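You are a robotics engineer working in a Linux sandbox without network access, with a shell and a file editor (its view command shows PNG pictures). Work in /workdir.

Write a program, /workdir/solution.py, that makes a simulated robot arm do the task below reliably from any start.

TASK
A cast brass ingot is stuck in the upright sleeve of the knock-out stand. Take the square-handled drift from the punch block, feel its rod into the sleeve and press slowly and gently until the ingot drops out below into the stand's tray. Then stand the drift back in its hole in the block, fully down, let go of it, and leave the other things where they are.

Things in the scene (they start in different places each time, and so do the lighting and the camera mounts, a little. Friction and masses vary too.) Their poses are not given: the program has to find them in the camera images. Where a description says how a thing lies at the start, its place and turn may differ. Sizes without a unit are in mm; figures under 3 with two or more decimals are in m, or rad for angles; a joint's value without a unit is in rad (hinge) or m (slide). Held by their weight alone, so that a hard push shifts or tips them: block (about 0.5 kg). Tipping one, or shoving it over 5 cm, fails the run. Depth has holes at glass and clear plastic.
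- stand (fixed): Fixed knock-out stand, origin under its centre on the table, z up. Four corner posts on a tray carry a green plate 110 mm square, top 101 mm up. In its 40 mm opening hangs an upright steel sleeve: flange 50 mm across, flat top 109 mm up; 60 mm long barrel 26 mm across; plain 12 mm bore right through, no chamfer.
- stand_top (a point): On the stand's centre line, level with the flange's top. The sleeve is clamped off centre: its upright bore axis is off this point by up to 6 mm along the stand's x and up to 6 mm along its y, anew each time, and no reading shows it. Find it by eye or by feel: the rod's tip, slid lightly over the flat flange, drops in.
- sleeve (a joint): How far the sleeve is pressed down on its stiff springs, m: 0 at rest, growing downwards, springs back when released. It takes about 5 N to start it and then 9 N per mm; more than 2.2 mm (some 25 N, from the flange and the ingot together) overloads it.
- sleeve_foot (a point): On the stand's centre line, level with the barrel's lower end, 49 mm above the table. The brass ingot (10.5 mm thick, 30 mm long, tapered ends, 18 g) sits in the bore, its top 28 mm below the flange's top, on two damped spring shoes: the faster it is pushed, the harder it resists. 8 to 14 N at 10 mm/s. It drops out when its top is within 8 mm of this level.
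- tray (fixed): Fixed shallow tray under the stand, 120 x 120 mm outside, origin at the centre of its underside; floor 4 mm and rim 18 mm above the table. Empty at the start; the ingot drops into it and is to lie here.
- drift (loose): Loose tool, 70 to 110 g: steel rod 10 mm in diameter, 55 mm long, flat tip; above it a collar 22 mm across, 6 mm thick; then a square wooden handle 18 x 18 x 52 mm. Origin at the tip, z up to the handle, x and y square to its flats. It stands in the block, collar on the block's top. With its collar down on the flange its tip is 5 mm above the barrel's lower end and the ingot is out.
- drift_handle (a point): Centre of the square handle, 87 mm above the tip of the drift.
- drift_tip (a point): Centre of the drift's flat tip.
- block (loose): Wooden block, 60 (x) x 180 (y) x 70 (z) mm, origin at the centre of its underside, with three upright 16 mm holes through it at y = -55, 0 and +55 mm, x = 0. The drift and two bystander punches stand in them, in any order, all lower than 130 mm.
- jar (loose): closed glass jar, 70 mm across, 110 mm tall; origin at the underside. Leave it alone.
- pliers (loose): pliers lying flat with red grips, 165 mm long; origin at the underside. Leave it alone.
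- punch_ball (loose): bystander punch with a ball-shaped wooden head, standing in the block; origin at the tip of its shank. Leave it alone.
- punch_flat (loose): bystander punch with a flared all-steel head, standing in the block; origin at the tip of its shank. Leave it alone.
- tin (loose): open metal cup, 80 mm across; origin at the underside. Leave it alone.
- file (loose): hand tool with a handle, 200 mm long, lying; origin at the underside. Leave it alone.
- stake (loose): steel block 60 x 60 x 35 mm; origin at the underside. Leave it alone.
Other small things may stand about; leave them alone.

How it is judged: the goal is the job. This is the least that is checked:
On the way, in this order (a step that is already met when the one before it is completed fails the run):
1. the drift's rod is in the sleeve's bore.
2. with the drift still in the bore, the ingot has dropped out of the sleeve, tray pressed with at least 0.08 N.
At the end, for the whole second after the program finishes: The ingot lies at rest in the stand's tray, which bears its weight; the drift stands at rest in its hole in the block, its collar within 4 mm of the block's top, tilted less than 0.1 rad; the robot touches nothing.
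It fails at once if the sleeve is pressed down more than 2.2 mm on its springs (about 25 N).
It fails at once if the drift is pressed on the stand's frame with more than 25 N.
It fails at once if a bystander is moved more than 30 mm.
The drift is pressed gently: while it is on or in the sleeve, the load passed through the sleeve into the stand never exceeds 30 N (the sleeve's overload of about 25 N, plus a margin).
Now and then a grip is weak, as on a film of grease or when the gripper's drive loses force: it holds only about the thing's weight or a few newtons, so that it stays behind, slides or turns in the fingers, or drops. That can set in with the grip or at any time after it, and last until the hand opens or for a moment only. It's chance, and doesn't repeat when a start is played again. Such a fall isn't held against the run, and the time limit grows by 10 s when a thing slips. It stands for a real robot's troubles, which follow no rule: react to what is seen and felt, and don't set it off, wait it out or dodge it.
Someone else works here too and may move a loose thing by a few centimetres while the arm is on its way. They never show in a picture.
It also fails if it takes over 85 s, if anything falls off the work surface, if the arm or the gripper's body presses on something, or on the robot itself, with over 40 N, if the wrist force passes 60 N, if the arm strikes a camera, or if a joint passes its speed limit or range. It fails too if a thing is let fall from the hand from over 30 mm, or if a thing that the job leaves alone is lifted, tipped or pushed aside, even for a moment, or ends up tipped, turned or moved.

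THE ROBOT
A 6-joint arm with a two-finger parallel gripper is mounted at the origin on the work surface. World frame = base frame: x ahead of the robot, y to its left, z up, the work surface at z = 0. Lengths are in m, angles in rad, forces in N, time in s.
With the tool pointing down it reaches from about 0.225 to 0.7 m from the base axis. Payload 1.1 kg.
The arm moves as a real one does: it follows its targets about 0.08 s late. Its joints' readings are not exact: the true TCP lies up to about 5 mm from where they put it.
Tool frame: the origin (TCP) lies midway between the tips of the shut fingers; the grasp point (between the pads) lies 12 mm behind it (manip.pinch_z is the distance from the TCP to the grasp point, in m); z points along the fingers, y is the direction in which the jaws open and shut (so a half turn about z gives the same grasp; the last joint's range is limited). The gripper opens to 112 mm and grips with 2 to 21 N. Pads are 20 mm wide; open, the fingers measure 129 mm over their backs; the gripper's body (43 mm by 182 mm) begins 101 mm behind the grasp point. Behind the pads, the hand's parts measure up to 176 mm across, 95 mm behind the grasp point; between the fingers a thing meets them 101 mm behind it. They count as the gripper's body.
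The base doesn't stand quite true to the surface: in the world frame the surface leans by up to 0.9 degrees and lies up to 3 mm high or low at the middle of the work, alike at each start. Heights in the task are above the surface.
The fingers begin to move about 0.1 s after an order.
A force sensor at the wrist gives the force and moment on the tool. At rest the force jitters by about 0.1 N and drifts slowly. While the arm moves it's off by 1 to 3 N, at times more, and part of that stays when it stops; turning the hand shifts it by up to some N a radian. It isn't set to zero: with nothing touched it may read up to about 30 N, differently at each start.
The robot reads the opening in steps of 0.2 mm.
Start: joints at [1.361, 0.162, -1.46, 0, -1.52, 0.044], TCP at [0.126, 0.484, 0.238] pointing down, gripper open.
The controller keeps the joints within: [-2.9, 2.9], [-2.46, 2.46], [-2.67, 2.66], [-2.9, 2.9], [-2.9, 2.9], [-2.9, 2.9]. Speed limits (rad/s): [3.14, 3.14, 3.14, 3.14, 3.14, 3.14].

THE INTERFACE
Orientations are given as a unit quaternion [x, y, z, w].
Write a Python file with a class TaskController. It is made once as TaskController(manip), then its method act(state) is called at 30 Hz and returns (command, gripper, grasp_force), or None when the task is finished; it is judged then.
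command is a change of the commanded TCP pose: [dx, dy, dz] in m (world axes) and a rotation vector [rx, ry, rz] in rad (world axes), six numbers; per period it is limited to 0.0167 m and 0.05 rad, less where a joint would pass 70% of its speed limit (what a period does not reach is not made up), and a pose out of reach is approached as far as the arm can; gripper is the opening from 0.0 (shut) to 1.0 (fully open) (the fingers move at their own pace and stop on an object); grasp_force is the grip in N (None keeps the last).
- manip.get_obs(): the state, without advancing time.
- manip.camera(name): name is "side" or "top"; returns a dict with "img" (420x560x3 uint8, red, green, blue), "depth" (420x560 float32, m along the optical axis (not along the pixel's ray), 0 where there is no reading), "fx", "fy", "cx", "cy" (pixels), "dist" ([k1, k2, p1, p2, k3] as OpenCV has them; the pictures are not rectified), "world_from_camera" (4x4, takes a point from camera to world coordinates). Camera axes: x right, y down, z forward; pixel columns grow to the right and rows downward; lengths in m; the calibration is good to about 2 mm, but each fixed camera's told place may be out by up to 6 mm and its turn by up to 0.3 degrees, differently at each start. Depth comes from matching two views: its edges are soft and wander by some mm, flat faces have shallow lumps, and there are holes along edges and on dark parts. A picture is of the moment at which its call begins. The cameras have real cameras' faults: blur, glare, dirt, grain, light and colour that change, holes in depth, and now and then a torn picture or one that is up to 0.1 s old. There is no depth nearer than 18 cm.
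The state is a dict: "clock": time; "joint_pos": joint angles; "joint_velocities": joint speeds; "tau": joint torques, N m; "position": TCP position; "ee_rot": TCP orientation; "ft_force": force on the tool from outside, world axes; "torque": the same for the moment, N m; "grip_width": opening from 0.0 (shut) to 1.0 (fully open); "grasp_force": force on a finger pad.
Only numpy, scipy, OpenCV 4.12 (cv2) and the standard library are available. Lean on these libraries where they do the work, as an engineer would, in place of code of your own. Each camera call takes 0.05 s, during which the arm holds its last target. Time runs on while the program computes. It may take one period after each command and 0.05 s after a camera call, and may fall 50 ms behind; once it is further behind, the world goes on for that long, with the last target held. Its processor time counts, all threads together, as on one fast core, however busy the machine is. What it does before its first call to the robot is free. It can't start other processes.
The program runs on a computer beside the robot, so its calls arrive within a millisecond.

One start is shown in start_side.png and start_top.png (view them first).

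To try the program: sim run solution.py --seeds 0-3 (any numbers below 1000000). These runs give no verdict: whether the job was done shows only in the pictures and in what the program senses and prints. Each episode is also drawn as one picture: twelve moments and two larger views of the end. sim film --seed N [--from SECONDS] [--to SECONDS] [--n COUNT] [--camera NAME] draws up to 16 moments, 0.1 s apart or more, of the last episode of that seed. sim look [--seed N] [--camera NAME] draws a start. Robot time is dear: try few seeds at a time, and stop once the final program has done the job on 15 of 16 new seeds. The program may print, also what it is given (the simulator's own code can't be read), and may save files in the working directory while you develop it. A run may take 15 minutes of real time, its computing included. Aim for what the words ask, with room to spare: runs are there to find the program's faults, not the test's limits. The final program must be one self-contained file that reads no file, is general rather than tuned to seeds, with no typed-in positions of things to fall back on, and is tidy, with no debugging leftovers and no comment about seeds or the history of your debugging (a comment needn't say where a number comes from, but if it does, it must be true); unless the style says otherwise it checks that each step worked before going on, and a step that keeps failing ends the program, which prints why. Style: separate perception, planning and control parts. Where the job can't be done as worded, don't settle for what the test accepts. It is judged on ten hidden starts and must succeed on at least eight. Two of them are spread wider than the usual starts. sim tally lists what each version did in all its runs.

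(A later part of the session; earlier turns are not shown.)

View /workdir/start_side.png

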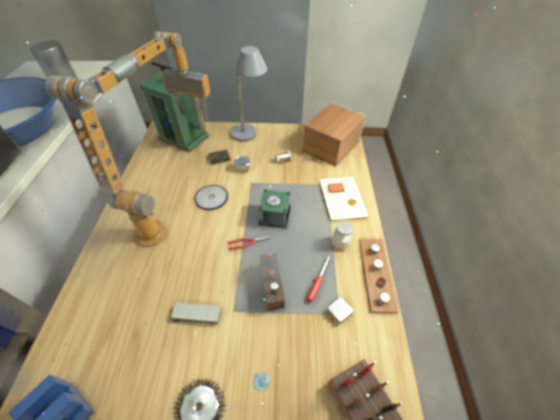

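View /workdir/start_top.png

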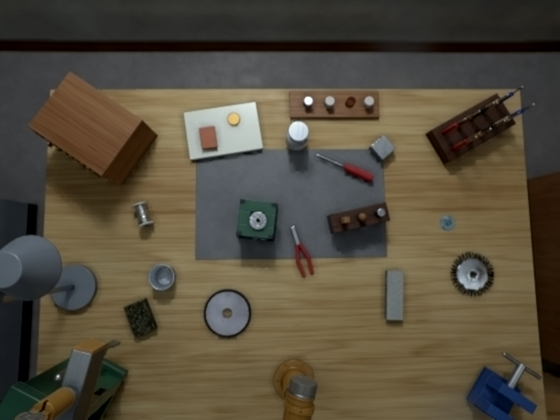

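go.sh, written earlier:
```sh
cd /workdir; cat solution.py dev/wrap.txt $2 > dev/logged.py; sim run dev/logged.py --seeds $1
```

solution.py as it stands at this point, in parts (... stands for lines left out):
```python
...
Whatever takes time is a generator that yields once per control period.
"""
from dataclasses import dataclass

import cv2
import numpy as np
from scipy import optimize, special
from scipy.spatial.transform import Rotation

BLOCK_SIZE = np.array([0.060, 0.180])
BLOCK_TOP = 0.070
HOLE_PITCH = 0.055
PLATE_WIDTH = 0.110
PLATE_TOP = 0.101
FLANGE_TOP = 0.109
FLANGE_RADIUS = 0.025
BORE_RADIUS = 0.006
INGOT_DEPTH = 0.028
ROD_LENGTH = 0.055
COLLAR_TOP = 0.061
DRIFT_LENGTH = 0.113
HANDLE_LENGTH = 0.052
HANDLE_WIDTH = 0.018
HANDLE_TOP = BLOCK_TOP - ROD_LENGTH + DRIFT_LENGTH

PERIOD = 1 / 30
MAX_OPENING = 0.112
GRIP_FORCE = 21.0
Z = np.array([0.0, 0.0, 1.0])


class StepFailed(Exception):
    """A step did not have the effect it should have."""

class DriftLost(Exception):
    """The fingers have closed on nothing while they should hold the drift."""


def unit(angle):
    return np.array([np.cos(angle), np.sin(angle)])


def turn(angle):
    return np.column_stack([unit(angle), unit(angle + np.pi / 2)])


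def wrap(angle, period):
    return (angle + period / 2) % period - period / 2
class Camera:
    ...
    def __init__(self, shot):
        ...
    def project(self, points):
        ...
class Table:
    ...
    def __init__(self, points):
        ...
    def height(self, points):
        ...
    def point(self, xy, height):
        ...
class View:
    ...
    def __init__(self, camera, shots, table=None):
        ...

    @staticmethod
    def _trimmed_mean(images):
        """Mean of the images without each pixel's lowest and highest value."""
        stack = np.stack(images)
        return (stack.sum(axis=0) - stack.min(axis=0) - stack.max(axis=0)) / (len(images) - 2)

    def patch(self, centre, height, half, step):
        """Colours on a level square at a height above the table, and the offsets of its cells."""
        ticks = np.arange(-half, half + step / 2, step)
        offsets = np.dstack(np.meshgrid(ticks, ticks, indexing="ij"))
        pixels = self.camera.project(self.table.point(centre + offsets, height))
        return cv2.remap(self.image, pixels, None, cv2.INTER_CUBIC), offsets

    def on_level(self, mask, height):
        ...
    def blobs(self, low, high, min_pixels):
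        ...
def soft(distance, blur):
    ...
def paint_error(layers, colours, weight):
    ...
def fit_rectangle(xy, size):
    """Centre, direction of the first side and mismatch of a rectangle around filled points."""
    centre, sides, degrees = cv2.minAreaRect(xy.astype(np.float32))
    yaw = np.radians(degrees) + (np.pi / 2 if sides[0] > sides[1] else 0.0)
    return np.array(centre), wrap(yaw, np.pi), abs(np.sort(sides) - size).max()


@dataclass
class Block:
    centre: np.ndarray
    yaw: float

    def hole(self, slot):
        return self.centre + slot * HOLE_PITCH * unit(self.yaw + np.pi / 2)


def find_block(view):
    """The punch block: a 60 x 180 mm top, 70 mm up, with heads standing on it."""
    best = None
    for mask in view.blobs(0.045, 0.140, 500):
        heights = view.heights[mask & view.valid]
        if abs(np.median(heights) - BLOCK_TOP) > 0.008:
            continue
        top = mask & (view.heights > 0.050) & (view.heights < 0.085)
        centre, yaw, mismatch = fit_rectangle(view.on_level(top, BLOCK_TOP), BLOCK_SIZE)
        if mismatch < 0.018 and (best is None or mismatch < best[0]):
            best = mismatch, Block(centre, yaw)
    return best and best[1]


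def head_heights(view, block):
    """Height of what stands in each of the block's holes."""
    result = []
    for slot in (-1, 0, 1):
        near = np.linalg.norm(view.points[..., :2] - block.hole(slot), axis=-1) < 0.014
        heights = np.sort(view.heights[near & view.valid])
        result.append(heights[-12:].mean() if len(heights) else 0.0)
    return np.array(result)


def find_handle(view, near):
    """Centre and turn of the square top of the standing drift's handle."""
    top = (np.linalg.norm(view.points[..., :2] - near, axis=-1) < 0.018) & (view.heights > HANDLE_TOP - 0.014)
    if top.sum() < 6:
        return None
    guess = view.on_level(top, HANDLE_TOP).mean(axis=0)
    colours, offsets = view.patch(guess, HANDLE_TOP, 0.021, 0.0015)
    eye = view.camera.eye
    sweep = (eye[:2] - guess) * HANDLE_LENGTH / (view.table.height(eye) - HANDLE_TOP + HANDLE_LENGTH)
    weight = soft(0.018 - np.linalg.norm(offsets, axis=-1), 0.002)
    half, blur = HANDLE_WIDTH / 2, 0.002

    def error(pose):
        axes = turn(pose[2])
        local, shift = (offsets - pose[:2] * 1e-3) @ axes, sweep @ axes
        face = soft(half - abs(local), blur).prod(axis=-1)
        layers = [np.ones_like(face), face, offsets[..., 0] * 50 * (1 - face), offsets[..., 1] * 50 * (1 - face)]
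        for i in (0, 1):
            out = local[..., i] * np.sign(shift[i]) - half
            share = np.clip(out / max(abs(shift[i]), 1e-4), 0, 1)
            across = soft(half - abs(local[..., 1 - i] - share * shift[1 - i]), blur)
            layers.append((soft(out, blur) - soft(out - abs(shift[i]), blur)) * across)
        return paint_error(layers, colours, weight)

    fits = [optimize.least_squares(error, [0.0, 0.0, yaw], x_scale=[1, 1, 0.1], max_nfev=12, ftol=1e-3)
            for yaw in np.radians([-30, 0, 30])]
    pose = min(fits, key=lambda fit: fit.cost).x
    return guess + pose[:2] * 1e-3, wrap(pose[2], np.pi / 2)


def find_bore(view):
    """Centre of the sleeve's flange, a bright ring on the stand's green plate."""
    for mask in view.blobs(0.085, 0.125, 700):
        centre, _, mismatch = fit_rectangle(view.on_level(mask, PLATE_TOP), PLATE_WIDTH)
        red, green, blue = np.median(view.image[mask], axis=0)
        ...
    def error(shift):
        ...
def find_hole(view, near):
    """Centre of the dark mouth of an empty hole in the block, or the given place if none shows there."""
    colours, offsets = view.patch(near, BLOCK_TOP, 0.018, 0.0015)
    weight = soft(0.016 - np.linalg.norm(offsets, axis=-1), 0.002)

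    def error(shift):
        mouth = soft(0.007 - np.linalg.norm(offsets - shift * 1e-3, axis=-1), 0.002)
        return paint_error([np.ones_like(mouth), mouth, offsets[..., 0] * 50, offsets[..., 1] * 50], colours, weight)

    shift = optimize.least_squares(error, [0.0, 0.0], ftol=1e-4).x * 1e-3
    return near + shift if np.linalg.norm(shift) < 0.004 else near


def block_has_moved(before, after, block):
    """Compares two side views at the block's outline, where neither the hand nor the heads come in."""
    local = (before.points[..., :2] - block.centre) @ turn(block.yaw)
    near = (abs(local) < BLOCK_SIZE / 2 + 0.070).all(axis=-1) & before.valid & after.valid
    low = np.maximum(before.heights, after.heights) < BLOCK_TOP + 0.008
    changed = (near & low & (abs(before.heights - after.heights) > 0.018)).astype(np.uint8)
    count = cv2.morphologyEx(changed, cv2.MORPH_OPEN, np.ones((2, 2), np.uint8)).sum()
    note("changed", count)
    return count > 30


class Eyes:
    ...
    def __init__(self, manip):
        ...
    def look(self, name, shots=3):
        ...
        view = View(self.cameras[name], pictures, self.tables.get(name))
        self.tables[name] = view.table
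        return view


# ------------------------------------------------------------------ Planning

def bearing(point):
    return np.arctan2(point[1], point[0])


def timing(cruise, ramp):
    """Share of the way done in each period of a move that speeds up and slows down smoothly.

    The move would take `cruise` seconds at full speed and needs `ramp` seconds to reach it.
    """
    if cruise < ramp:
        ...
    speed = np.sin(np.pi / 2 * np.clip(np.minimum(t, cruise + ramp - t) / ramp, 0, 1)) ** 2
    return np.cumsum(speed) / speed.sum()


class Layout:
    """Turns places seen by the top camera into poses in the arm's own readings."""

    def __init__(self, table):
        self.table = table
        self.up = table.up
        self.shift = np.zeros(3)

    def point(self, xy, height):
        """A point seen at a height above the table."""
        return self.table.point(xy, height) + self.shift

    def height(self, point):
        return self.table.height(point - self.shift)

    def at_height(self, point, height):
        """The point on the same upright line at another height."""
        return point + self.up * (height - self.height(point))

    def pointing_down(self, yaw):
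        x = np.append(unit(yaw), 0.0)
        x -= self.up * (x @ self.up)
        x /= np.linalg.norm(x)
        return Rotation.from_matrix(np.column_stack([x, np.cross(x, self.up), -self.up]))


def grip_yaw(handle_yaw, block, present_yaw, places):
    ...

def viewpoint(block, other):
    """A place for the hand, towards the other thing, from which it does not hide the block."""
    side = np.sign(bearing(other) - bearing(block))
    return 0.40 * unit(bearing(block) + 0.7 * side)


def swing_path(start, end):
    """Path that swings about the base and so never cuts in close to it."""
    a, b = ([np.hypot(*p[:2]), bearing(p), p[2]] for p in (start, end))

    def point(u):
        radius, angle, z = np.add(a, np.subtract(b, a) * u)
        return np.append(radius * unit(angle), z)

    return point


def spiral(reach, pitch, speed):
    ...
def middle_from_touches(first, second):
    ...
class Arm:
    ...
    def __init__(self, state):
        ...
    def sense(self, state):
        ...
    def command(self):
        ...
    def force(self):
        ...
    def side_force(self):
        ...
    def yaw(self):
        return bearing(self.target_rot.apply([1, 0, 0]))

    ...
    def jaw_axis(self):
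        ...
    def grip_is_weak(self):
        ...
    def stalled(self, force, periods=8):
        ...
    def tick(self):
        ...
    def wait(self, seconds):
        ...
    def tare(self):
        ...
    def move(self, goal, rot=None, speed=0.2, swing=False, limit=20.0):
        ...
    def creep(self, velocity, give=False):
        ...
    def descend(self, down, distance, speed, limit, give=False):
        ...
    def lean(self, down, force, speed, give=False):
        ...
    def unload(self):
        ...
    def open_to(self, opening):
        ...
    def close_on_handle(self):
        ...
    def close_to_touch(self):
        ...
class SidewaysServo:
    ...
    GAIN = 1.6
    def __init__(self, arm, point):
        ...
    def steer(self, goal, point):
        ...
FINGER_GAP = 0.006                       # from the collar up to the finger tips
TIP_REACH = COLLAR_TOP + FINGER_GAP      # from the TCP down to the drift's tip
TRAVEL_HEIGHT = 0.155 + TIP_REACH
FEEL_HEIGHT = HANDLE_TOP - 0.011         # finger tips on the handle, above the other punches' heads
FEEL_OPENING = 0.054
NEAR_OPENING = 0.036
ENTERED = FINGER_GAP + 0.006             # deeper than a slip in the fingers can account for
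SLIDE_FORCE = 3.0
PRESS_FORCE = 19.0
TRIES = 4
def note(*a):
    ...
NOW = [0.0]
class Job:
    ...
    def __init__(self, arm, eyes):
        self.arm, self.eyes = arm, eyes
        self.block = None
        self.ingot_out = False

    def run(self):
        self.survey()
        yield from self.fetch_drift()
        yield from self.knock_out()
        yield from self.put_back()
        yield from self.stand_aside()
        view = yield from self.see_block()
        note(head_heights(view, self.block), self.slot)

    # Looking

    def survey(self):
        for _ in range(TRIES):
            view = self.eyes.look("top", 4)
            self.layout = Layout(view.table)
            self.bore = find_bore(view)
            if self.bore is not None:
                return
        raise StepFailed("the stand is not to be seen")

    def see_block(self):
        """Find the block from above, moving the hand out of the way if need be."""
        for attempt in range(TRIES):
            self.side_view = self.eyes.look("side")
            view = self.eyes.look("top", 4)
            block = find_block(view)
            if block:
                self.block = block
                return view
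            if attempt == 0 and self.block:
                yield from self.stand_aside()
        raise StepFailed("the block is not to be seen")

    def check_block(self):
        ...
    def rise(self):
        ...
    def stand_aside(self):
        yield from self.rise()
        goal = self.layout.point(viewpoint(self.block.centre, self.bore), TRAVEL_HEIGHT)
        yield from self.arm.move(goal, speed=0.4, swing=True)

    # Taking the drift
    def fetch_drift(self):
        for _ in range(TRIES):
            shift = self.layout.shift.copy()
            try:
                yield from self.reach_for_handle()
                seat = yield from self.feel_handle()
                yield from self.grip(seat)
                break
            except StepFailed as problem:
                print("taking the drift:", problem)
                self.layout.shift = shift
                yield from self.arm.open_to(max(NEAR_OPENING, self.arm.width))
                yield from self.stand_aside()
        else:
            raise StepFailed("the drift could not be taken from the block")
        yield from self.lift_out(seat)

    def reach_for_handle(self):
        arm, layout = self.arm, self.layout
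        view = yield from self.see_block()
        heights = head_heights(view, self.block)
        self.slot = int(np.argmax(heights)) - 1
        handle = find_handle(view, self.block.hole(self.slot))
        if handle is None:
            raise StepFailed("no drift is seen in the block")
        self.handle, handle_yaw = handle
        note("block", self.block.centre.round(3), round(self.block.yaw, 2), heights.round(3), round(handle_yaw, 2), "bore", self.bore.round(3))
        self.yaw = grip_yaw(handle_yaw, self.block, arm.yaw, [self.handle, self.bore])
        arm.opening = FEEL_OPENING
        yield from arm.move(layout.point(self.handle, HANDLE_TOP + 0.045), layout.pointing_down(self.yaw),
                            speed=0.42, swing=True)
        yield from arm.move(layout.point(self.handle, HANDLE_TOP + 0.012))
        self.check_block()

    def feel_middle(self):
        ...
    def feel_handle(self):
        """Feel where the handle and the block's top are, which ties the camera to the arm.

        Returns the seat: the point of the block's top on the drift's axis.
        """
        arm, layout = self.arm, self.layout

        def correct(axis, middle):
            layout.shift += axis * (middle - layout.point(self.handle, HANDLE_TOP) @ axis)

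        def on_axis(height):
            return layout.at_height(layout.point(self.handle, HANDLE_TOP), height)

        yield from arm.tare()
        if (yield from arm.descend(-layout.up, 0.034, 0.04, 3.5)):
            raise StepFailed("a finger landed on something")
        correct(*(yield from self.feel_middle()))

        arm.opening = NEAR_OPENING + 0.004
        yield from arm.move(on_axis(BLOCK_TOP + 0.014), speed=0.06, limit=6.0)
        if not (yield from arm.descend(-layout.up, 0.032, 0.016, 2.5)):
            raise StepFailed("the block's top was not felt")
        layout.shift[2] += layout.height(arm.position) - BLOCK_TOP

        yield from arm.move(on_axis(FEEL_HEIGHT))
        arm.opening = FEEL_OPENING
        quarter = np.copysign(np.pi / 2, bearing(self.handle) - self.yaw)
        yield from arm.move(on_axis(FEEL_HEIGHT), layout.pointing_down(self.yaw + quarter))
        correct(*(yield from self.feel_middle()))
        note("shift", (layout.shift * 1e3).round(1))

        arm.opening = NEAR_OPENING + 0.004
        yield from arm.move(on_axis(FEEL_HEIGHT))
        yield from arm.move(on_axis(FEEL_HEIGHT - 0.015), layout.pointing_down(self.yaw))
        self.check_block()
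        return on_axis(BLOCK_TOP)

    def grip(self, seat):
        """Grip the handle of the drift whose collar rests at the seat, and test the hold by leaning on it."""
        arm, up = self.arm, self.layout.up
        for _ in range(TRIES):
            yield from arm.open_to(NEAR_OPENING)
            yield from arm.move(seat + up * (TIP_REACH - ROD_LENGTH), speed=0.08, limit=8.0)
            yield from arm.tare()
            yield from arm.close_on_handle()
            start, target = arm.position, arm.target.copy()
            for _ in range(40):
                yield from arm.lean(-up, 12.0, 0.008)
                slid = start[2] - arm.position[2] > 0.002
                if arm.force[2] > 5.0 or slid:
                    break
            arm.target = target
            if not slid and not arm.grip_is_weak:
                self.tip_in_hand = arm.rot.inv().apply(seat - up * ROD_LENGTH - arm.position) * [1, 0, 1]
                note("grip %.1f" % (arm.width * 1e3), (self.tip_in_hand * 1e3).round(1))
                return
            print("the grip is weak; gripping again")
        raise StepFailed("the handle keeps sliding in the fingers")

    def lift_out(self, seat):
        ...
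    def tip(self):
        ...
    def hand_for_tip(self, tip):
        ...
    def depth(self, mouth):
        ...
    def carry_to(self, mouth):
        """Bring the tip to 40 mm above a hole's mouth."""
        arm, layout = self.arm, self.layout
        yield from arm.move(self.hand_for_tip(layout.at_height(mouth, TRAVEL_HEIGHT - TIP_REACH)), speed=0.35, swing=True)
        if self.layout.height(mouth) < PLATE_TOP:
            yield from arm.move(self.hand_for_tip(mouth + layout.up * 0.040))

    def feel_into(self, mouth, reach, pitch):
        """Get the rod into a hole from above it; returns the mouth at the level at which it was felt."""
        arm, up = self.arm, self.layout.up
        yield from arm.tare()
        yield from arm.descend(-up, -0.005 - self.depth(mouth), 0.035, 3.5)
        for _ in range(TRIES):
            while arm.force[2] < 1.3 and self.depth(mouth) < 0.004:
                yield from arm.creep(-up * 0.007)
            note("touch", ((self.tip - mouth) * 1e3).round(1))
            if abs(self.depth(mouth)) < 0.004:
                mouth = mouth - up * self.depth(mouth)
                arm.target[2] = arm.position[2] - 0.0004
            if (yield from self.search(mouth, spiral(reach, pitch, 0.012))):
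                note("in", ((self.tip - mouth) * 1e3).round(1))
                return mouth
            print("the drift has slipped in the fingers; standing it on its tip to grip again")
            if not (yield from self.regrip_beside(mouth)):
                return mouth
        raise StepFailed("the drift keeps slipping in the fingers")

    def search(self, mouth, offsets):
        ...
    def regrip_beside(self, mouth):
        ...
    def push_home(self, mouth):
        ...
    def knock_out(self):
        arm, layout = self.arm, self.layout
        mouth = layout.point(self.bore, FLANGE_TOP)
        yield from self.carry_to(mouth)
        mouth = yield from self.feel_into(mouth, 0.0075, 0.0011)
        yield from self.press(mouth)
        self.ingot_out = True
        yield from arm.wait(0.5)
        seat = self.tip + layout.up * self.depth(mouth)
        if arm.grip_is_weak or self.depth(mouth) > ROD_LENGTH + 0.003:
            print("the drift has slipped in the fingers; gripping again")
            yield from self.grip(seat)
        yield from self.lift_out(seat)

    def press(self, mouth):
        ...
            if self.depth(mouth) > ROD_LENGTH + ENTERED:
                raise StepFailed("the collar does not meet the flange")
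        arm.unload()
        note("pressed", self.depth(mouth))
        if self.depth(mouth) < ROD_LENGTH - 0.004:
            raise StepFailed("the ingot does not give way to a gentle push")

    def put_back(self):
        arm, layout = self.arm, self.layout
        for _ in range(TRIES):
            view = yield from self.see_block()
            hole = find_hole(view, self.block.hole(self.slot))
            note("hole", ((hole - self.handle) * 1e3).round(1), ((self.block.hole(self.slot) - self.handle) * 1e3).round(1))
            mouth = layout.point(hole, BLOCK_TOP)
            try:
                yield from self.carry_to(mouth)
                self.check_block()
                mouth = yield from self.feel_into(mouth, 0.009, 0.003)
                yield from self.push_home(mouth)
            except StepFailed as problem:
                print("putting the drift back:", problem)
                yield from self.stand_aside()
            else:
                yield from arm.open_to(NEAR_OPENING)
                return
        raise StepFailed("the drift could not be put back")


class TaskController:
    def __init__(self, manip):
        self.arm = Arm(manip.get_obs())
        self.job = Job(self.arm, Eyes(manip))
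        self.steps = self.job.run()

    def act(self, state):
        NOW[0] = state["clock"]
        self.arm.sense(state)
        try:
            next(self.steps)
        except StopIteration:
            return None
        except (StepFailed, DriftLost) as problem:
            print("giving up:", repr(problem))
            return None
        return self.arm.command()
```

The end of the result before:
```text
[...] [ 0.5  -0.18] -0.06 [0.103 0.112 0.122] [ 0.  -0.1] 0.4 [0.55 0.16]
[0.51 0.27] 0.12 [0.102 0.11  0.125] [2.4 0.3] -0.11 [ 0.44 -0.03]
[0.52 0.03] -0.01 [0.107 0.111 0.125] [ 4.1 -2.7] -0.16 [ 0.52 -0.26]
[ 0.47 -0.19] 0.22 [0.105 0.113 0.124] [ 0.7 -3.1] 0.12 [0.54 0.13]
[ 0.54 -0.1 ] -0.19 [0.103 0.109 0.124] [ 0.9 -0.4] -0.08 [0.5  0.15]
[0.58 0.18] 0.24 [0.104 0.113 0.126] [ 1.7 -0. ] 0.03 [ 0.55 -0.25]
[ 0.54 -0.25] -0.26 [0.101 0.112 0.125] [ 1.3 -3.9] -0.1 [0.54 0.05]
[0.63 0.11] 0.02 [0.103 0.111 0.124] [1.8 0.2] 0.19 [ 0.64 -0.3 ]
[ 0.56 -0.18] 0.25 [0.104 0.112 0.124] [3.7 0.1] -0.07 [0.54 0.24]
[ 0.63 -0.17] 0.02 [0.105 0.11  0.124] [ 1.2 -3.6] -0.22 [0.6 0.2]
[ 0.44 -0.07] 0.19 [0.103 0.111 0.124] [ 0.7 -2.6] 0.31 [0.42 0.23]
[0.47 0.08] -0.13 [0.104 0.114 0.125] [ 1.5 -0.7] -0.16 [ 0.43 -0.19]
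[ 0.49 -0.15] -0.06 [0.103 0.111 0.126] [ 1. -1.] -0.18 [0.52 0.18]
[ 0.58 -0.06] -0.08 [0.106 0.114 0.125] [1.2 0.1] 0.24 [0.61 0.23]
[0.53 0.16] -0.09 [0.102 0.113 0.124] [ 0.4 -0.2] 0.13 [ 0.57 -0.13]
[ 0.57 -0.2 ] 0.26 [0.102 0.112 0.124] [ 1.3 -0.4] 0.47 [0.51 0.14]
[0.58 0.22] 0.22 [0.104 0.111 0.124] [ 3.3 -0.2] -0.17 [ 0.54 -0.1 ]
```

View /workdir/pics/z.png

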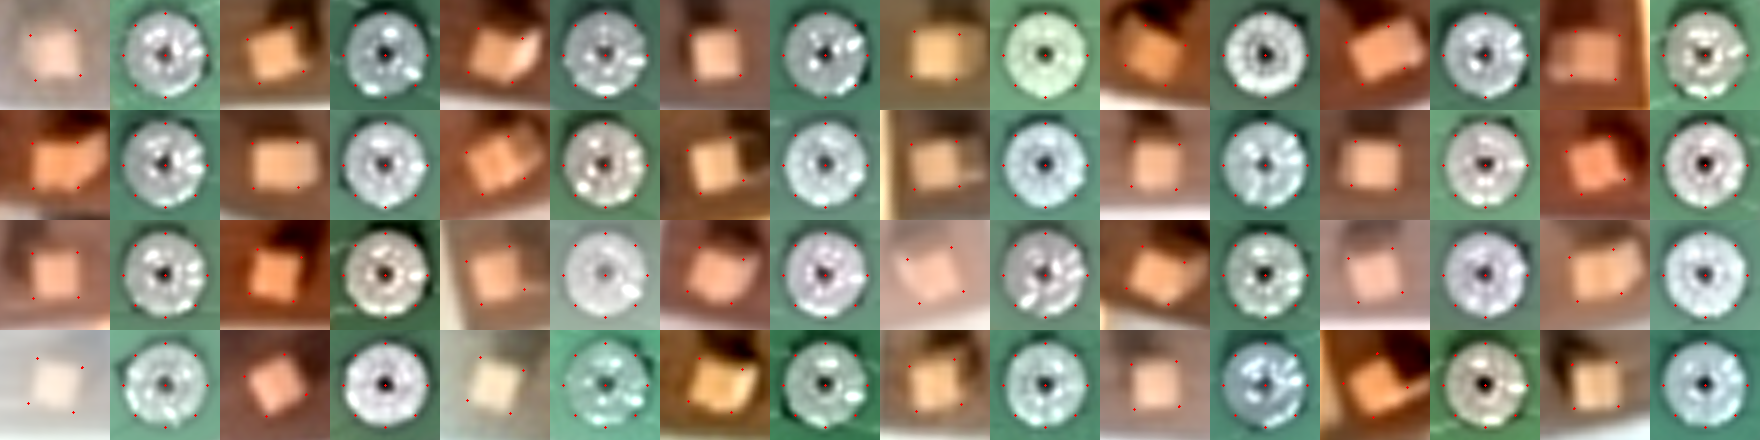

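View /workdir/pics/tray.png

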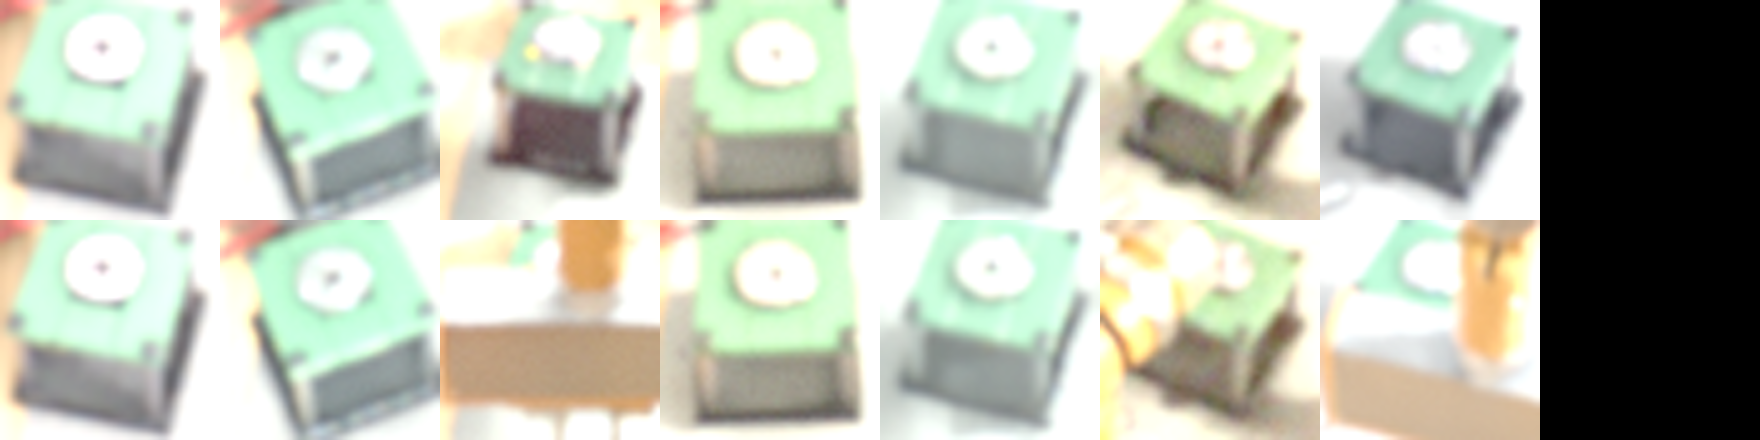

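```bash
cd /workdir; cat > dev/tray.py <<'E'
import sys,pickle,glob; sys.path.insert(0,'.')
from solution import *
cols=[]
for f in sys.argv[1:]:
    log,p=pickle.load(open(f,'rb')); top=[c for t,n,c in p if n=='top']; side=[c for t,n,c in p if n=='side']
    v=View(Camera(top[0]),top[:4]); bo=find_bore(v); cam=Camera(side[0]); u,w=cam.project(v.table.point(bo[None],.01))[0].astype(int); r=[]
    H=[]
    for sh in(side[:3],side[-6:-3],side[-3:]):
        a=np.mean([c['img'] for c in sh],0)[w-18:w+18,u-18:u+18,::-1]; a=(np.clip(a/np.percentile(a,45)*.6,0,1)*255).astype('u1'); a=cv2.resize(a,None,fx=6,fy=6,interpolation=2); cv2.circle(a,(111,111),2,(0,0,255),-1); r.append(a)
        H.append(View(cam,sh,v.table).heights[w-18:w+18,u-18:u+18])
    for h in H[1:]: r.append(cv2.resize(cv2.applyColorMap(np.clip((h-H[0]+.015)/.03*255,0,255).astype('u1'),cv2.COLORMAP_TURBO),None,fx=6,fy=6,interpolation=0))
    cols.append(np.vstack(r))
cv2.imwrite('pics/tray.png',np.hstack(cols))
E
python3 dev/tray.py $(ls data/run_* | grep -v 52_23); sim film --seed 6 --from 28 --to 35 --n 4 --camera side
```

View /workdir/pics/tray.png

```text
picture: /workdir/pics/part_0_6.png
```

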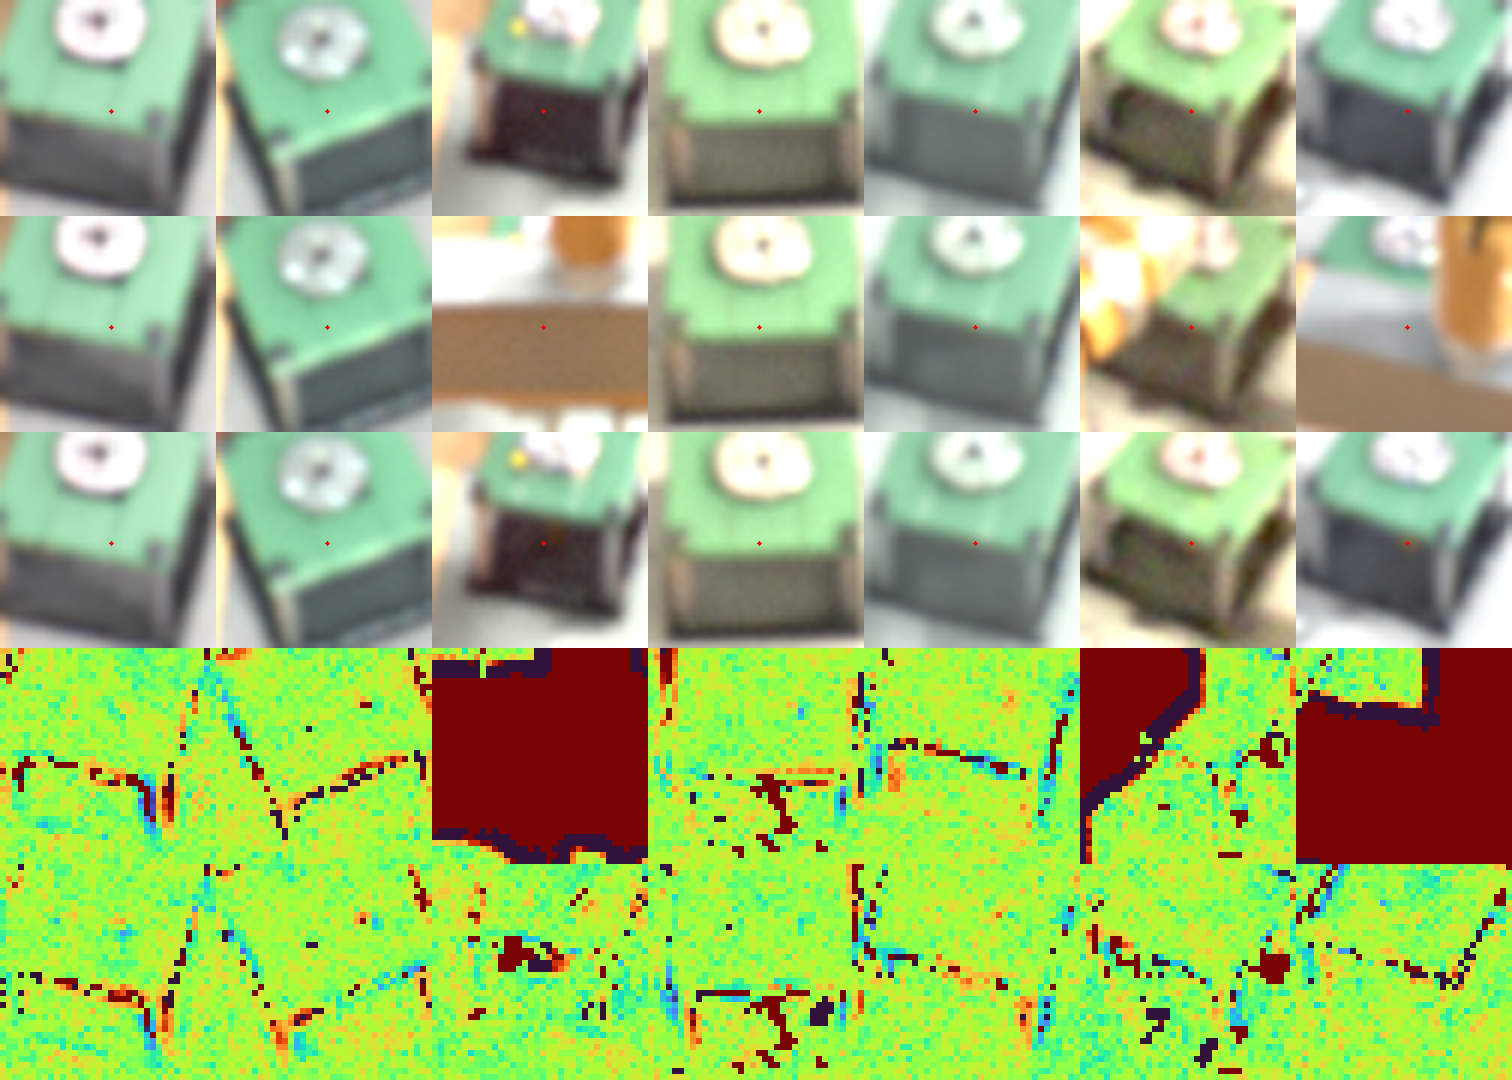

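```bash
cd /workdir; cp solution.py dev/v1.py; python3 - <<'E'
s=open('solution.py').read()
def rep(a,b):
    global s
    assert s.count(a)==1,(s.count(a),a); s=s.replace(a,b)
rep("from scipy.spatial.transform","from scipy.spatial import cKDTree\nfrom scipy.spatial.transform")
rep("np.linalg.norm(shift) < 0.004 else near","np.linalg.norm(shift) < 0.006 else near")
rep('''    def patch(self, centre, height, half, step):
        """Colours on a level square at a height above the table, and the offsets of its cells."""
''','''    def patch(self, centre, height, half, step, layer=None):
        """Colours (or another layer) on a level square above the table, and the offsets of its cells."""
''')
rep("cv2.remap(self.image, pixels,","cv2.remap(self.image if layer is None else layer, pixels,")
rep('''def block_has_moved(''','''@dataclass
class FallenDrift:
    tip: np.ndarray
    heading: float      # direction from the handle to the tip
    floor: float        # height of what it lies on

    def along(self, distance):
        return self.tip - distance * unit(self.heading)


def find_fallen_drift(before, view):
    """The drift lying down: a new ridge of its shape where an earlier view had none."""
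    rise = np.where(before.valid & view.valid, view.heights - before.heights, 0).astype(np.float32)
    rise[(rise > 0.035) | (rise < 0)] = 0
    mask = (cv2.GaussianBlur(rise, (0, 0), 1.0) > 0.006) & (np.hypot(*view.points[..., :2].T).T < 0.7)
    count, labels, stats, _ = cv2.connectedComponentsWithStats(mask.astype(np.uint8))
    candidates = [labels == i for i in range(1, count) if 60 < stats[i, cv2.CC_STAT_AREA] < 600]
    fits = [fit_fallen_drift(before, view, rise, blob & view.valid & before.valid) for blob in candidates]
    note("fallen", fits)
    mismatch, drift = min(fits, key=lambda fit: fit[0], default=(1.0, None))
    return drift if mismatch < 0.5 else None


def fit_fallen_drift(before, view, rise, blob):
    """Fits the lying drift's outline to one ridge, first by height and then by colour."""
    floor = float(np.median(before.heights[blob]))
    level = floor + HANDLE_WIDTH * 0.8
    xy = view.on_level(blob, level)
    centre = np.average(xy, axis=0, weights=rise[blob] + 1e-6)
    lengthwise = bearing(np.linalg.svd(xy - centre, full_matrices=False)[2][0])
    ridge, offsets = view.patch(centre, level, 0.090, 0.003, rise)

    def parts(pose, blur):
        local = (offsets - pose[:2] * 1e-3) @ turn(pose[2])
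        from_tip = COLLAR_TOP + 0.010 - local[..., 0]
        return [soft(from_tip - start, blur) * soft(end - from_tip, blur) * soft(half - abs(local[..., 1]), blur)
                for start, end, half in DRIFT_PARTS]

    def height_error(pose):
        model = sum(2 * half * part for (_, _, half), part in zip(DRIFT_PARTS, parts(pose, 0.004)))
        return (model - ridge).ravel() * (model + 0.002).ravel() ** 0.25

    best = min((optimize.least_squares(height_error, [0.0, 0.0, lengthwise + flip], x_scale=[1, 1, 0.02], gtol=None,
                                       max_nfev=12) for flip in (0, np.pi)), key=lambda fit: fit.cost)
    near = sum(parts(best.x, 0.007))
    model = sum(2 * half * part for (_, _, half), part in zip(DRIFT_PARTS, parts(best.x, 0.004)))
    mismatch = np.sqrt((near * (model - ridge) ** 2).sum() / (near * model ** 2).sum())

    colours, background = (v.patch(centre, level, 0.090, 0.003)[0] for v in (view, before))

    def colour_error(pose):
        layers = parts(pose, 0.002)
        return paint_error(layers + [(1 - sum(layers)) * background.mean(axis=-1) / 100], colours, np.sqrt(near))

    leeway = np.array([5.0, 5.0, 0.12])
    pose = optimize.least_squares(colour_error, best.x, x_scale=[1, 1, 0.02], max_nfev=12,
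                                  bounds=(best.x - leeway, best.x + leeway)).x
    note("depth fit", best.x.round(2), "colour", pose.round(2))
    return mismatch, FallenDrift(centre + pose[:2] * 1e-3 + (COLLAR_TOP + 0.010) * unit(pose[2]), pose[2], floor)


def block_has_moved(''')
rep("HANDLE_TOP = BLOCK_TOP - ROD_LENGTH + DRIFT_LENGTH\n","""HANDLE_TOP = BLOCK_TOP - ROD_LENGTH + DRIFT_LENGTH
# Rod, collar and handle: start and end from the tip, and half width.
DRIFT_PARTS = ((0.0, ROD_LENGTH, 0.005), (ROD_LENGTH, COLLAR_TOP, 0.011), (COLLAR_TOP, DRIFT_LENGTH, 0.009))
LYING_PITCH = 0.11      # a lying drift rests on its tip and its collar
""")
rep('''def bearing(point):
    return np.arctan2(point[1], point[0])


''','')
rep('''def turn(angle):''','''def bearing(point):
    return np.arctan2(point[1], point[0])


def turn(angle):''')
rep('''    def __init__(self, table):
        self.table = table
        self.up = table.up
        self.shift = np.zeros(3)

    def point(self, xy, height):
        """A point seen at a height above the table."""
        return self.table.point(xy, height) + self.shift
''','''    STRETCH = 0.009     # measured: the arm reads distances this much longer than the camera does

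    def __init__(self, table, middle):
        self.table, self.middle = table, middle
        self.up = table.up
        self.shift = np.zeros(3)

    def point(self, xy, height):
        """A point seen at a height above the table."""
        return self.table.point(xy + self.STRETCH * (xy - self.middle), height) + self.shift
''')
rep('''    def pointing_down(self, yaw):
''','''    def pointing_down(self, yaw, pitch=0.0):
        """Hand square to the table; a pitch swings the fingers towards the hand's x axis."""
''')
rep('''        return Rotation.from_matrix(np.column_stack([x, np.cross(x, self.up), -self.up]))
''','''        square = Rotation.from_matrix(np.column_stack([x, np.cross(x, self.up), -self.up]))
        return square * Rotation.from_rotvec([0.0, pitch, 0.0])
''')
rep('''def swing_path(''','''def clear_spot(views, near):
    """A bare place on the table, with nothing tall around it, where the hand has room to lean over."""
    points = np.concatenate([v.points[v.valid & (v.heights > 0.009) & (v.heights < 0.15)] for v in views])
    tall = views[0].table.height(points) > 0.040
    spots = np.array([r * unit(a) for r in np.arange(0.30, 0.56, 0.02) for a in np.arange(-0.7, 0.71, 0.05)])
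    room = np.minimum(cKDTree(points[:, :2]).query(spots)[0] - 0.085, cKDTree(points[tall, :2]).query(spots)[0] - 0.15)
    best = np.argmax(np.minimum(room, 0.01) - 0.02 * np.linalg.norm(spots - near, axis=1))
    note("spot", spots[best], room[best])
    if room[best] < -0.02:
        raise StepFailed("there is no room to turn the drift upright")
    return spots[best]


def swing_path(''')
rep('''        return bearing(self.target_rot.apply([1, 0, 0]))
''','''        """Heading of the hand's x axis, counted without a jump within the last joint's range."""
        ahead = bearing(self.target)
        return ahead + wrap(bearing(self.target_rot.apply([1, 0, 0])) - ahead, 2 * np.pi)
''')
rep('''        self.block = None
        self.ingot_out = False
''','''        self.block = None
        self.sleeve_seat = None
        self.camera_tied = False
        self.ingot_out = False
''')
a=s.index("        self.survey()\n"); b=s.index("    # Looking")
s=s[:a]+'''        self.survey()
        for _ in range(TRIES):
            try:
                if not self.ingot_out:
                    yield from self.fetch_drift()
                    yield from self.knock_out()
                if self.arm.holding:
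                    yield from self.put_back()
            except DriftLost:
                print("the drift has dropped out of the fingers")
            yield from self.arm.open_to(NEAR_OPENING)
            yield from self.stand_aside()
            view = yield from self.see_block()
            if head_heights(view, self.block)[self.slot + 1] < HANDLE_TOP - 0.012:
                try:
                    yield from self.recover(view)
                except DriftLost:
                    print("the drift has dropped out of the fingers again")
            elif self.ingot_out:
                print("done: the ingot is out and the drift is back in its hole")
                return
        raise StepFailed("the drift keeps dropping")

'''+s[b:]
rep('''            self.layout = Layout(view.table)
            self.bore = find_bore(view)
            if self.bore is not None:
                return
''','''            self.bore = find_bore(view)
            if self.bore is not None:
                self.first_view, self.layout = view, Layout(view.table, self.bore * [1, 0])
                return
''')
rep('''            if block:
                self.block = block
''','''            if block:
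                if self.block:
                    block.yaw = self.block.yaw + wrap(block.yaw - self.block.yaw, np.pi)
                self.block = block
''')
rep('''        yield from self.arm.move(goal, speed=0.4, swing=True)

''','''        if np.linalg.norm(goal - self.arm.target) > 0.03:
            yield from self.arm.move(goal, speed=0.4, swing=True)

''')
rep('''                seat = yield from self.feel_handle()
                yield from self.grip(seat)
''','''                if not self.camera_tied:
                    yield from self.feel_handle()
                seat = self.layout.at_height(self.layout.point(self.handle, HANDLE_TOP), BLOCK_TOP)
                yield from self.grip(seat)
                self.camera_tied = True
''')
rep('''which ties the camera to the arm.

        Returns the seat: the point of the block's top on the drift's axis.
        """''','''which ties the camera to the arm."""''')
rep("        return on_axis(BLOCK_TOP)\n","")
rep("        self.handle, handle_yaw = handle\n","        (self.handle, handle_yaw), self.hole_when_taken = handle, self.block.hole(self.slot)\n")
rep('''            hole = find_hole(view, self.block.hole(self.slot))
            note("hole", ((hole - self.handle) * 1e3).round(1), ((self.block.hole(self.slot) - self.handle) * 1e3).round(1))
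            mouth = layout.point(hole, BLOCK_TOP)
''','''            mouth = self.home_mouth(view)
''')
rep('''    def put_back(self):
        arm, layout = self.arm, self.layout
''','''    def home_mouth(self, view):
        """The mouth of the drift's hole: where the drift stood, unless the block has been moved since."""
        moved = self.block.hole(self.slot) - self.hole_when_taken
        note("moved", (moved * 1e3).round(1))
        if np.linalg.norm(moved) < 0.003:
            return self.layout.at_height(self.layout.point(self.handle, HANDLE_TOP), BLOCK_TOP)
        return self.layout.point(find_hole(view, self.handle + moved), BLOCK_TOP)

    def put_back(self):
''')
rep('''                yield from arm.open_to(NEAR_OPENING)
                return
        raise StepFailed("the drift could not be put back")
''','''                return
        raise StepFailed("the drift could not be put back")

    # After a drop

    def recover(self, view):
        """Find the dropped drift and get it back into the hand or into its hole."""
        arm, layout = self.arm, self.layout
        for place in (viewpoint(self.bore, self.block.centre), viewpoint(self.block.centre, -self.bore), None):
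            fallen = find_fallen_drift(self.first_view, view)
            if fallen:
                yield from self.stand_up(fallen, view)
                return
            if self.ingot_out and abs(top_height(view, self.bore) - FLANGE_TOP - HANDLE_TOP + BLOCK_TOP) < 0.012:
                yield from arm.move(layout.at_height(self.sleeve_seat, TRAVEL_HEIGHT), layout.pointing_down(self.yaw), swing=True)
                yield from self.grip(self.sleeve_seat)
                yield from self.lift_out(self.sleeve_seat)
                return
            if place is not None:
                yield from arm.move(layout.point(place, TRAVEL_HEIGHT), layout.pointing_down(bearing(place)), speed=0.4, swing=True)
                view = self.eyes.look("top", 4)
        raise StepFailed("the dropped drift is not to be seen")

    def touch_down(self, xy, floor):
        """Bring the finger tips down until they, or what they hold, meet the floor."""
        arm, layout = self.arm, self.layout
        yield from arm.move(layout.point(xy, floor + 0.032))
        yield from arm.tare()
        if not (yield from arm.descend(-layout.up, 0.045, 0.03, 2.5)):
            raise StepFailed("the table was not felt")

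    def stand_up(self, fallen, view):
        """Pick up the lying drift, lay it down in the clear, take it again aslant and stand it in its hole."""
        arm, layout, up = self.arm, self.layout, self.layout.up
        handle = fallen.along(LYING_GRIP)
        spot = clear_spot([self.first_view, view], handle)
        side = np.sign(bearing(self.bore) - bearing(self.block.centre))
        pick_yaw, lay_yaw, tipward = lying_yaws(fallen.heading, handle, spot, side)

        arm.opening = NEAR_OPENING + 0.010
        if abs(pick_yaw - arm.yaw) > 2.5:
            yield from arm.move(arm.target, layout.pointing_down((pick_yaw + arm.yaw) / 2))
        yield from arm.move(layout.point(handle, CLEAR_HEIGHT), layout.pointing_down(pick_yaw), speed=0.4, swing=True)
        yield from self.touch_down(handle, fallen.floor)
        if layout.height(arm.position) > fallen.floor + 0.009:
            yield from self.rise()
            raise StepFailed("the fingers cannot get down beside the dropped drift")
        yield from arm.move(arm.target + up * 0.003)
        yield from arm.close_on_handle()
        yield from arm.move(layout.at_height(arm.target, CLEAR_HEIGHT), speed=0.25)
        yield from arm.move(layout.point(spot, CLEAR_HEIGHT), layout.pointing_down(lay_yaw), speed=0.4, swing=True)
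        yield from self.touch_down(spot, 0.0)

        toward_tip = arm.rot.apply([tipward, 0, 0])
        middle = arm.position + up * 0.011
        tip = middle + LYING_GRIP * (toward_tip * np.cos(LYING_PITCH) - up * np.sin(LYING_PITCH))
        yield from arm.open_to(NEAR_OPENING)
        yield from arm.move(arm.target + up * 0.008)
        yield from arm.move(middle + toward_tip * 0.006, layout.pointing_down(lay_yaw, tipward * SLANT), limit=8.0)
        yield from arm.wait(0.2)
        yield from arm.close_on_handle()
        self.tip_in_hand = arm.rot.inv().apply(tip - arm.position) * [1, 0, 1]
        yield from arm.move(layout.at_height(arm.target, TRAVEL_HEIGHT), speed=0.25)

        mouth = self.home_mouth(view)
        upright = layout.pointing_down(lay_yaw + bearing(mouth) - bearing(spot), tipward * (SLANT + LYING_PITCH - np.pi / 2))
        above = layout.at_height(mouth, TRAVEL_HEIGHT - TIP_REACH)
        yield from arm.move(above - upright.apply(self.tip_in_hand), upright, speed=0.35, swing=True)
        yield from self.carry_to(mouth)
        mouth = yield from self.feel_into(mouth, 0.012, 0.003, 0.009)
        yield from self.push_home(mouth)
        yield from arm.open_to(NEAR_OPENING)
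        yield from arm.move(arm.target + up * 0.05)
        level = layout.pointing_down(lay_yaw + bearing(mouth) - bearing(spot))
        yield from arm.move(layout.at_height(arm.target, TRAVEL_HEIGHT), level)
''')
rep('''def clear_spot(''','''def lying_yaws(heading, handle, spot, side):
    """Hand yaws that pick up a lying drift and lay it along the arm's swing, its tip to the given side.

    The third value is +1 if the tip then points along the hand's x axis and -1 if against it.
    """
    change = np.clip(wrap(side * np.pi / 2 - (heading - bearing(handle)), 2 * np.pi), -2.4, 2.4)
    start = wrap(heading - bearing(handle), np.pi)
    if abs(start + change) > 2.2:
        start -= np.copysign(np.pi, start + change)
    pick_yaw = bearing(handle) + start
    return pick_yaw, bearing(spot) + start + change, np.sign(np.cos(pick_yaw - heading))


def clear_spot(''')
rep('''TRIES = 4
''','''CLEAR_HEIGHT = 0.150                     # finger tips over everything that stands in the work area
LYING_GRIP = 0.090                       # from the tip to where a lying drift is gripped
SLANT = 0.72                             # pitch of the hand that takes a lying drift to stand it up
TRIES = 4
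''')
rep('''    result = []
    for slot in (-1, 0, 1):
        near = np.linalg.norm(view.points[..., :2] - block.hole(slot), axis=-1) < 0.014
        heights = np.sort(view.heights[near & view.valid])
        result.append(heights[-12:].mean() if len(heights) else 0.0)
    return np.array(result)
''','''    return np.array([top_height(view, block.hole(slot)) for slot in (-1, 0, 1)])
''')
rep('''def head_heights(''','''def top_height(view, xy):
    """Height of the top of what stands at a place."""
    near = np.linalg.norm(view.points[..., :2] - xy, axis=-1) < 0.014
    heights = np.sort(view.heights[near & view.valid])
    return heights[-12:].mean() if len(heights) else 0.0


def head_heights(''')
rep('''    def feel_into(self, mouth, reach, pitch):
        """Get the rod into a hole from above it; returns the mouth at the level at which it was felt."""
        arm, up = self.arm, self.layout.up
        yield from arm.tare()
        yield from arm.descend(-up, -0.005 - self.depth(mouth), 0.035, 3.5)
        for _ in range(TRIES):
            while arm.force[2] < 1.3 and self.depth(mouth) < 0.004:
''','''    def feel_into(self, mouth, reach, pitch, leeway=0.004):
        """Get the rod into a hole from above it, the mouth's level being known to within the leeway.

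        Returns the mouth at the level at which it was felt.
        """
        arm, up = self.arm, self.layout.up
        yield from arm.tare()
        arm.target[:2] += (mouth - up * self.depth(mouth) - self.tip)[:2]
        yield from arm.descend(-up, -leeway - 0.002 - self.depth(mouth), 0.035, 3.5)
        for _ in range(TRIES):
            while arm.force[2] < 1.3 and self.depth(mouth) < leeway:
''')
rep("            if abs(self.depth(mouth)) < 0.004:","            if abs(self.depth(mouth)) < leeway:")
rep('''        seat = self.tip + layout.up * self.depth(mouth)
''','''        seat = self.sleeve_seat = self.tip + layout.up * self.depth(mouth)
''')
rep('''        yield from arm.move(self.hand_for_tip(layout.at_height(mouth, TRAVEL_HEIGHT - TIP_REACH)), speed=0.35, swing=True)
''','''        above = self.hand_for_tip(layout.at_height(mouth, TRAVEL_HEIGHT - TIP_REACH))
        yield from arm.move(above, speed=0.35, swing=True)
''')
open('solution.py','w').write(s)
E
cat > dev/drop.txt <<'E'

# test only: open the fingers once in mid-carry
_act=TaskController.act
def act(s,st):
    r=_act(s,st); j=s.job
    if r is not None and s.arm.holding and not hasattr(s,'dt') and s.log[-1]['tag'].startswith('carry') and j.ingot_out==(j.bore[1]<0):
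        u=np.linalg.norm(st['position'][:2]-j.handle)/np.linalg.norm(j.bore-j.handle)
        if (u<.62 if j.ingot_out else u>.35): s.dt=st['clock']; print('INJECT',s.dt)
    if r is not None and hasattr(s,'dt') and st['clock']<s.dt+.15: return r[0],.21,r[2]
    return r
TaskController.act=act
E
sh dev/go.sh 3-4 dev/drop.txt
```

```text
seed 3: ran (66.47 s, 0.23 s of it while the program computed)
  peaks (forces smoothed over 0.04 s; joint_speed as a share of its limit): {'wrist_N': 9.25, 'joint_speed': 0.65}
  printed:
    0.0 block [0.47 0.2 ] -0.21 [0.11  0.105 0.125] 0.07 bore [ 0.473 -0.117]
    2.6 changed 0
    6.5 touches [ 3.   1.6  3.  -1.5]
    12.4 touches [ 2.2  6.  -2.2  0.1]
    12.4 shift [ 1.6  1.4 -0.6]
    14.0 changed 0
    16.4 grip 18.0 [ 1.1  0.  66.8]
    23.1 touch [-0.4 -1.7 -4. ]
    23.9 in [ -0.3  -1.5 -12. ]
    29.7 pressed 0.05620799030713709
    32.1 moved [ 1.5 -0.1]
    INJECT 33.2333
    33.4 PAD 0.0
    the drift has dropped out of the fingers
    33.6 PAD 0.0
    35.5 depth fit [ 3.14  5.2  -2.11] colour [ 8.14  5.11 -2.13]
    35.5 depth fit [ 4.75 -0.58  0.14] colour [2.38 4.42 0.02]
    35.5 fallen [(np.float64(0.2680399569493083), FallenDrift(tip=array([0.50344369, 0.15647313]), heading=np.float64(-2.1336602428681757), floor=0.0008632751414552331)), (np.float64(0.7263342548641246), FallenDrift(tip=array([0.09626879, 0.0321418 ]), heading=np.float64(0.018992304904887635), floor=0.22436001896858215))]
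    35.5 spot [0.29401997 0.0596008 ] -0.003037189748157698
    49.2 moved [0.8 0. ]
    55.6 touch [ 0.  -0.1 -7. ]
    56.3 drop [-2.3  2.1 -0.6]
    58.0 drop [-0.1  4.8 -0.4]
    59.5 in [ -1.2   4.2 -12. ]
    61.5 seated 0.053186939138261426
    done: the ingot is out and the drift is back in its hole
    data/run_47_-12.pkl
seed 4: stopped at 83.03 s: the program stopped with an error, or used up its computing time (83.03 s, 0.14 s of it while the program computed)
  peaks (forces smoothed over 0.04 s; joint_speed as a share of its limit): {'wrist_N': 7.93, 'joint_speed': 0.59}
  printed:
    Traceback (most recent call last):
      File "/workdir/dev/logged.py", line 1136, in act
        r=_act(s,st); j=s.job
      File "/workdir/dev/logged.py", line 1130, in act
        if r is None or (st['clock']>83 and not hasattr(s,'sv')): s.sv=1; s.save()
                                                                          ~~~~~~^^
      File "/workdir/dev/logged.py", line 1119, in save
        f='data/run_%d_%d.pkl'%tuple(np.round(s.job.bore*1e2)); _pk.dump((s.log,s.pics),open(f,'wb')); print(f)
                                                                ~~~~~~~~^^^^^^^^^^^^^^^^^^^^^^^^^^^^^
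    OSError: [Errno 27] File too large
    0.0 block [ 0.501 -0.257] -0.2 [0.125 0.11  0.103] -0.21 bore [0.539 0.094]
    4.0 changed 0
    7.8 touches [ 7.8  3.2  7.8 -1.5]
    13.6 touches [ 0.6  3.2 -0.6  0.2]
    13.6 shift [ 6.5 -1.8  4.3]
    15.2 changed 0
    17.1 PAD 15.7
    the grip is weak; gripping again
    17.6 PAD 1.7
    the grip is weak; gripping again
    22.1 grip 18.0 [ 1.6 -0.  67. ]
    INJECT 24.8833
    25.0 PAD 0.0
    the drift has dropped out of the fingers
    25.3 PAD 0.0
    26.8 depth fit [ 2.63 -1.16  2.72] colour [ 3.84 -1.21  2.77]
    26.8 depth fit [-4.79  0.02 -3.12] colour [ 0.21  1.57 -3.24]
    26.8 fallen [(np.float64(0.24282157987313757), FallenDrift(tip=array([0.55582581, 0.00885886]), heading=np.float64(2.7667117829010754), floor=0.001767248148098588)), (np.float64(0.7544689757666648), FallenDrift(tip=array([-0.06070206, -0.01784078]), heading=np.float64(-3.2440158795777094), floor=0.22262348234653473))]
    26.8 spot [ 0.30690883 -0.1881674 ] 0.013959489667981093
    41.2 moved [ 0.1 -0. ]
    47.1 touch [-0.   0.  -3.5]
    48.2 drop [-1.7 -2.5 -0.5]
    49.6 in [ -1.9  -3.9 -12.1]
    51.4 seated 0.05311354486784333
    53.1 block [ 0.499 -0.26 ] -0.22 [0.558 0.554 0.103] -0.48 bore [0.539 0.094]
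    54.9 changed 0
    taking the drift: the fingers closed on 0 mm, which is not the handle
    61.2 block [ 0.499 -0.259] -0.2 [0.125 0.111 0.103] -0.49 bore [0.539 0.094]
    63.6 changed 0
    66.6 grip 18.2 [-0.7 -0.  67. ]
    73.4 touch [ 0.  -0.3 -4. ]
    74.3 in [  0.1  -0.3 -12.1]
    79.9 pressed 0.054916667263895304
    82.2 moved [-0.7  0.5]
seed 3 drawn, picture: /workdir/pics/film_52_3.png
seed 4 drawn, picture: /workdir/pics/film_52_4.png
2 run
```

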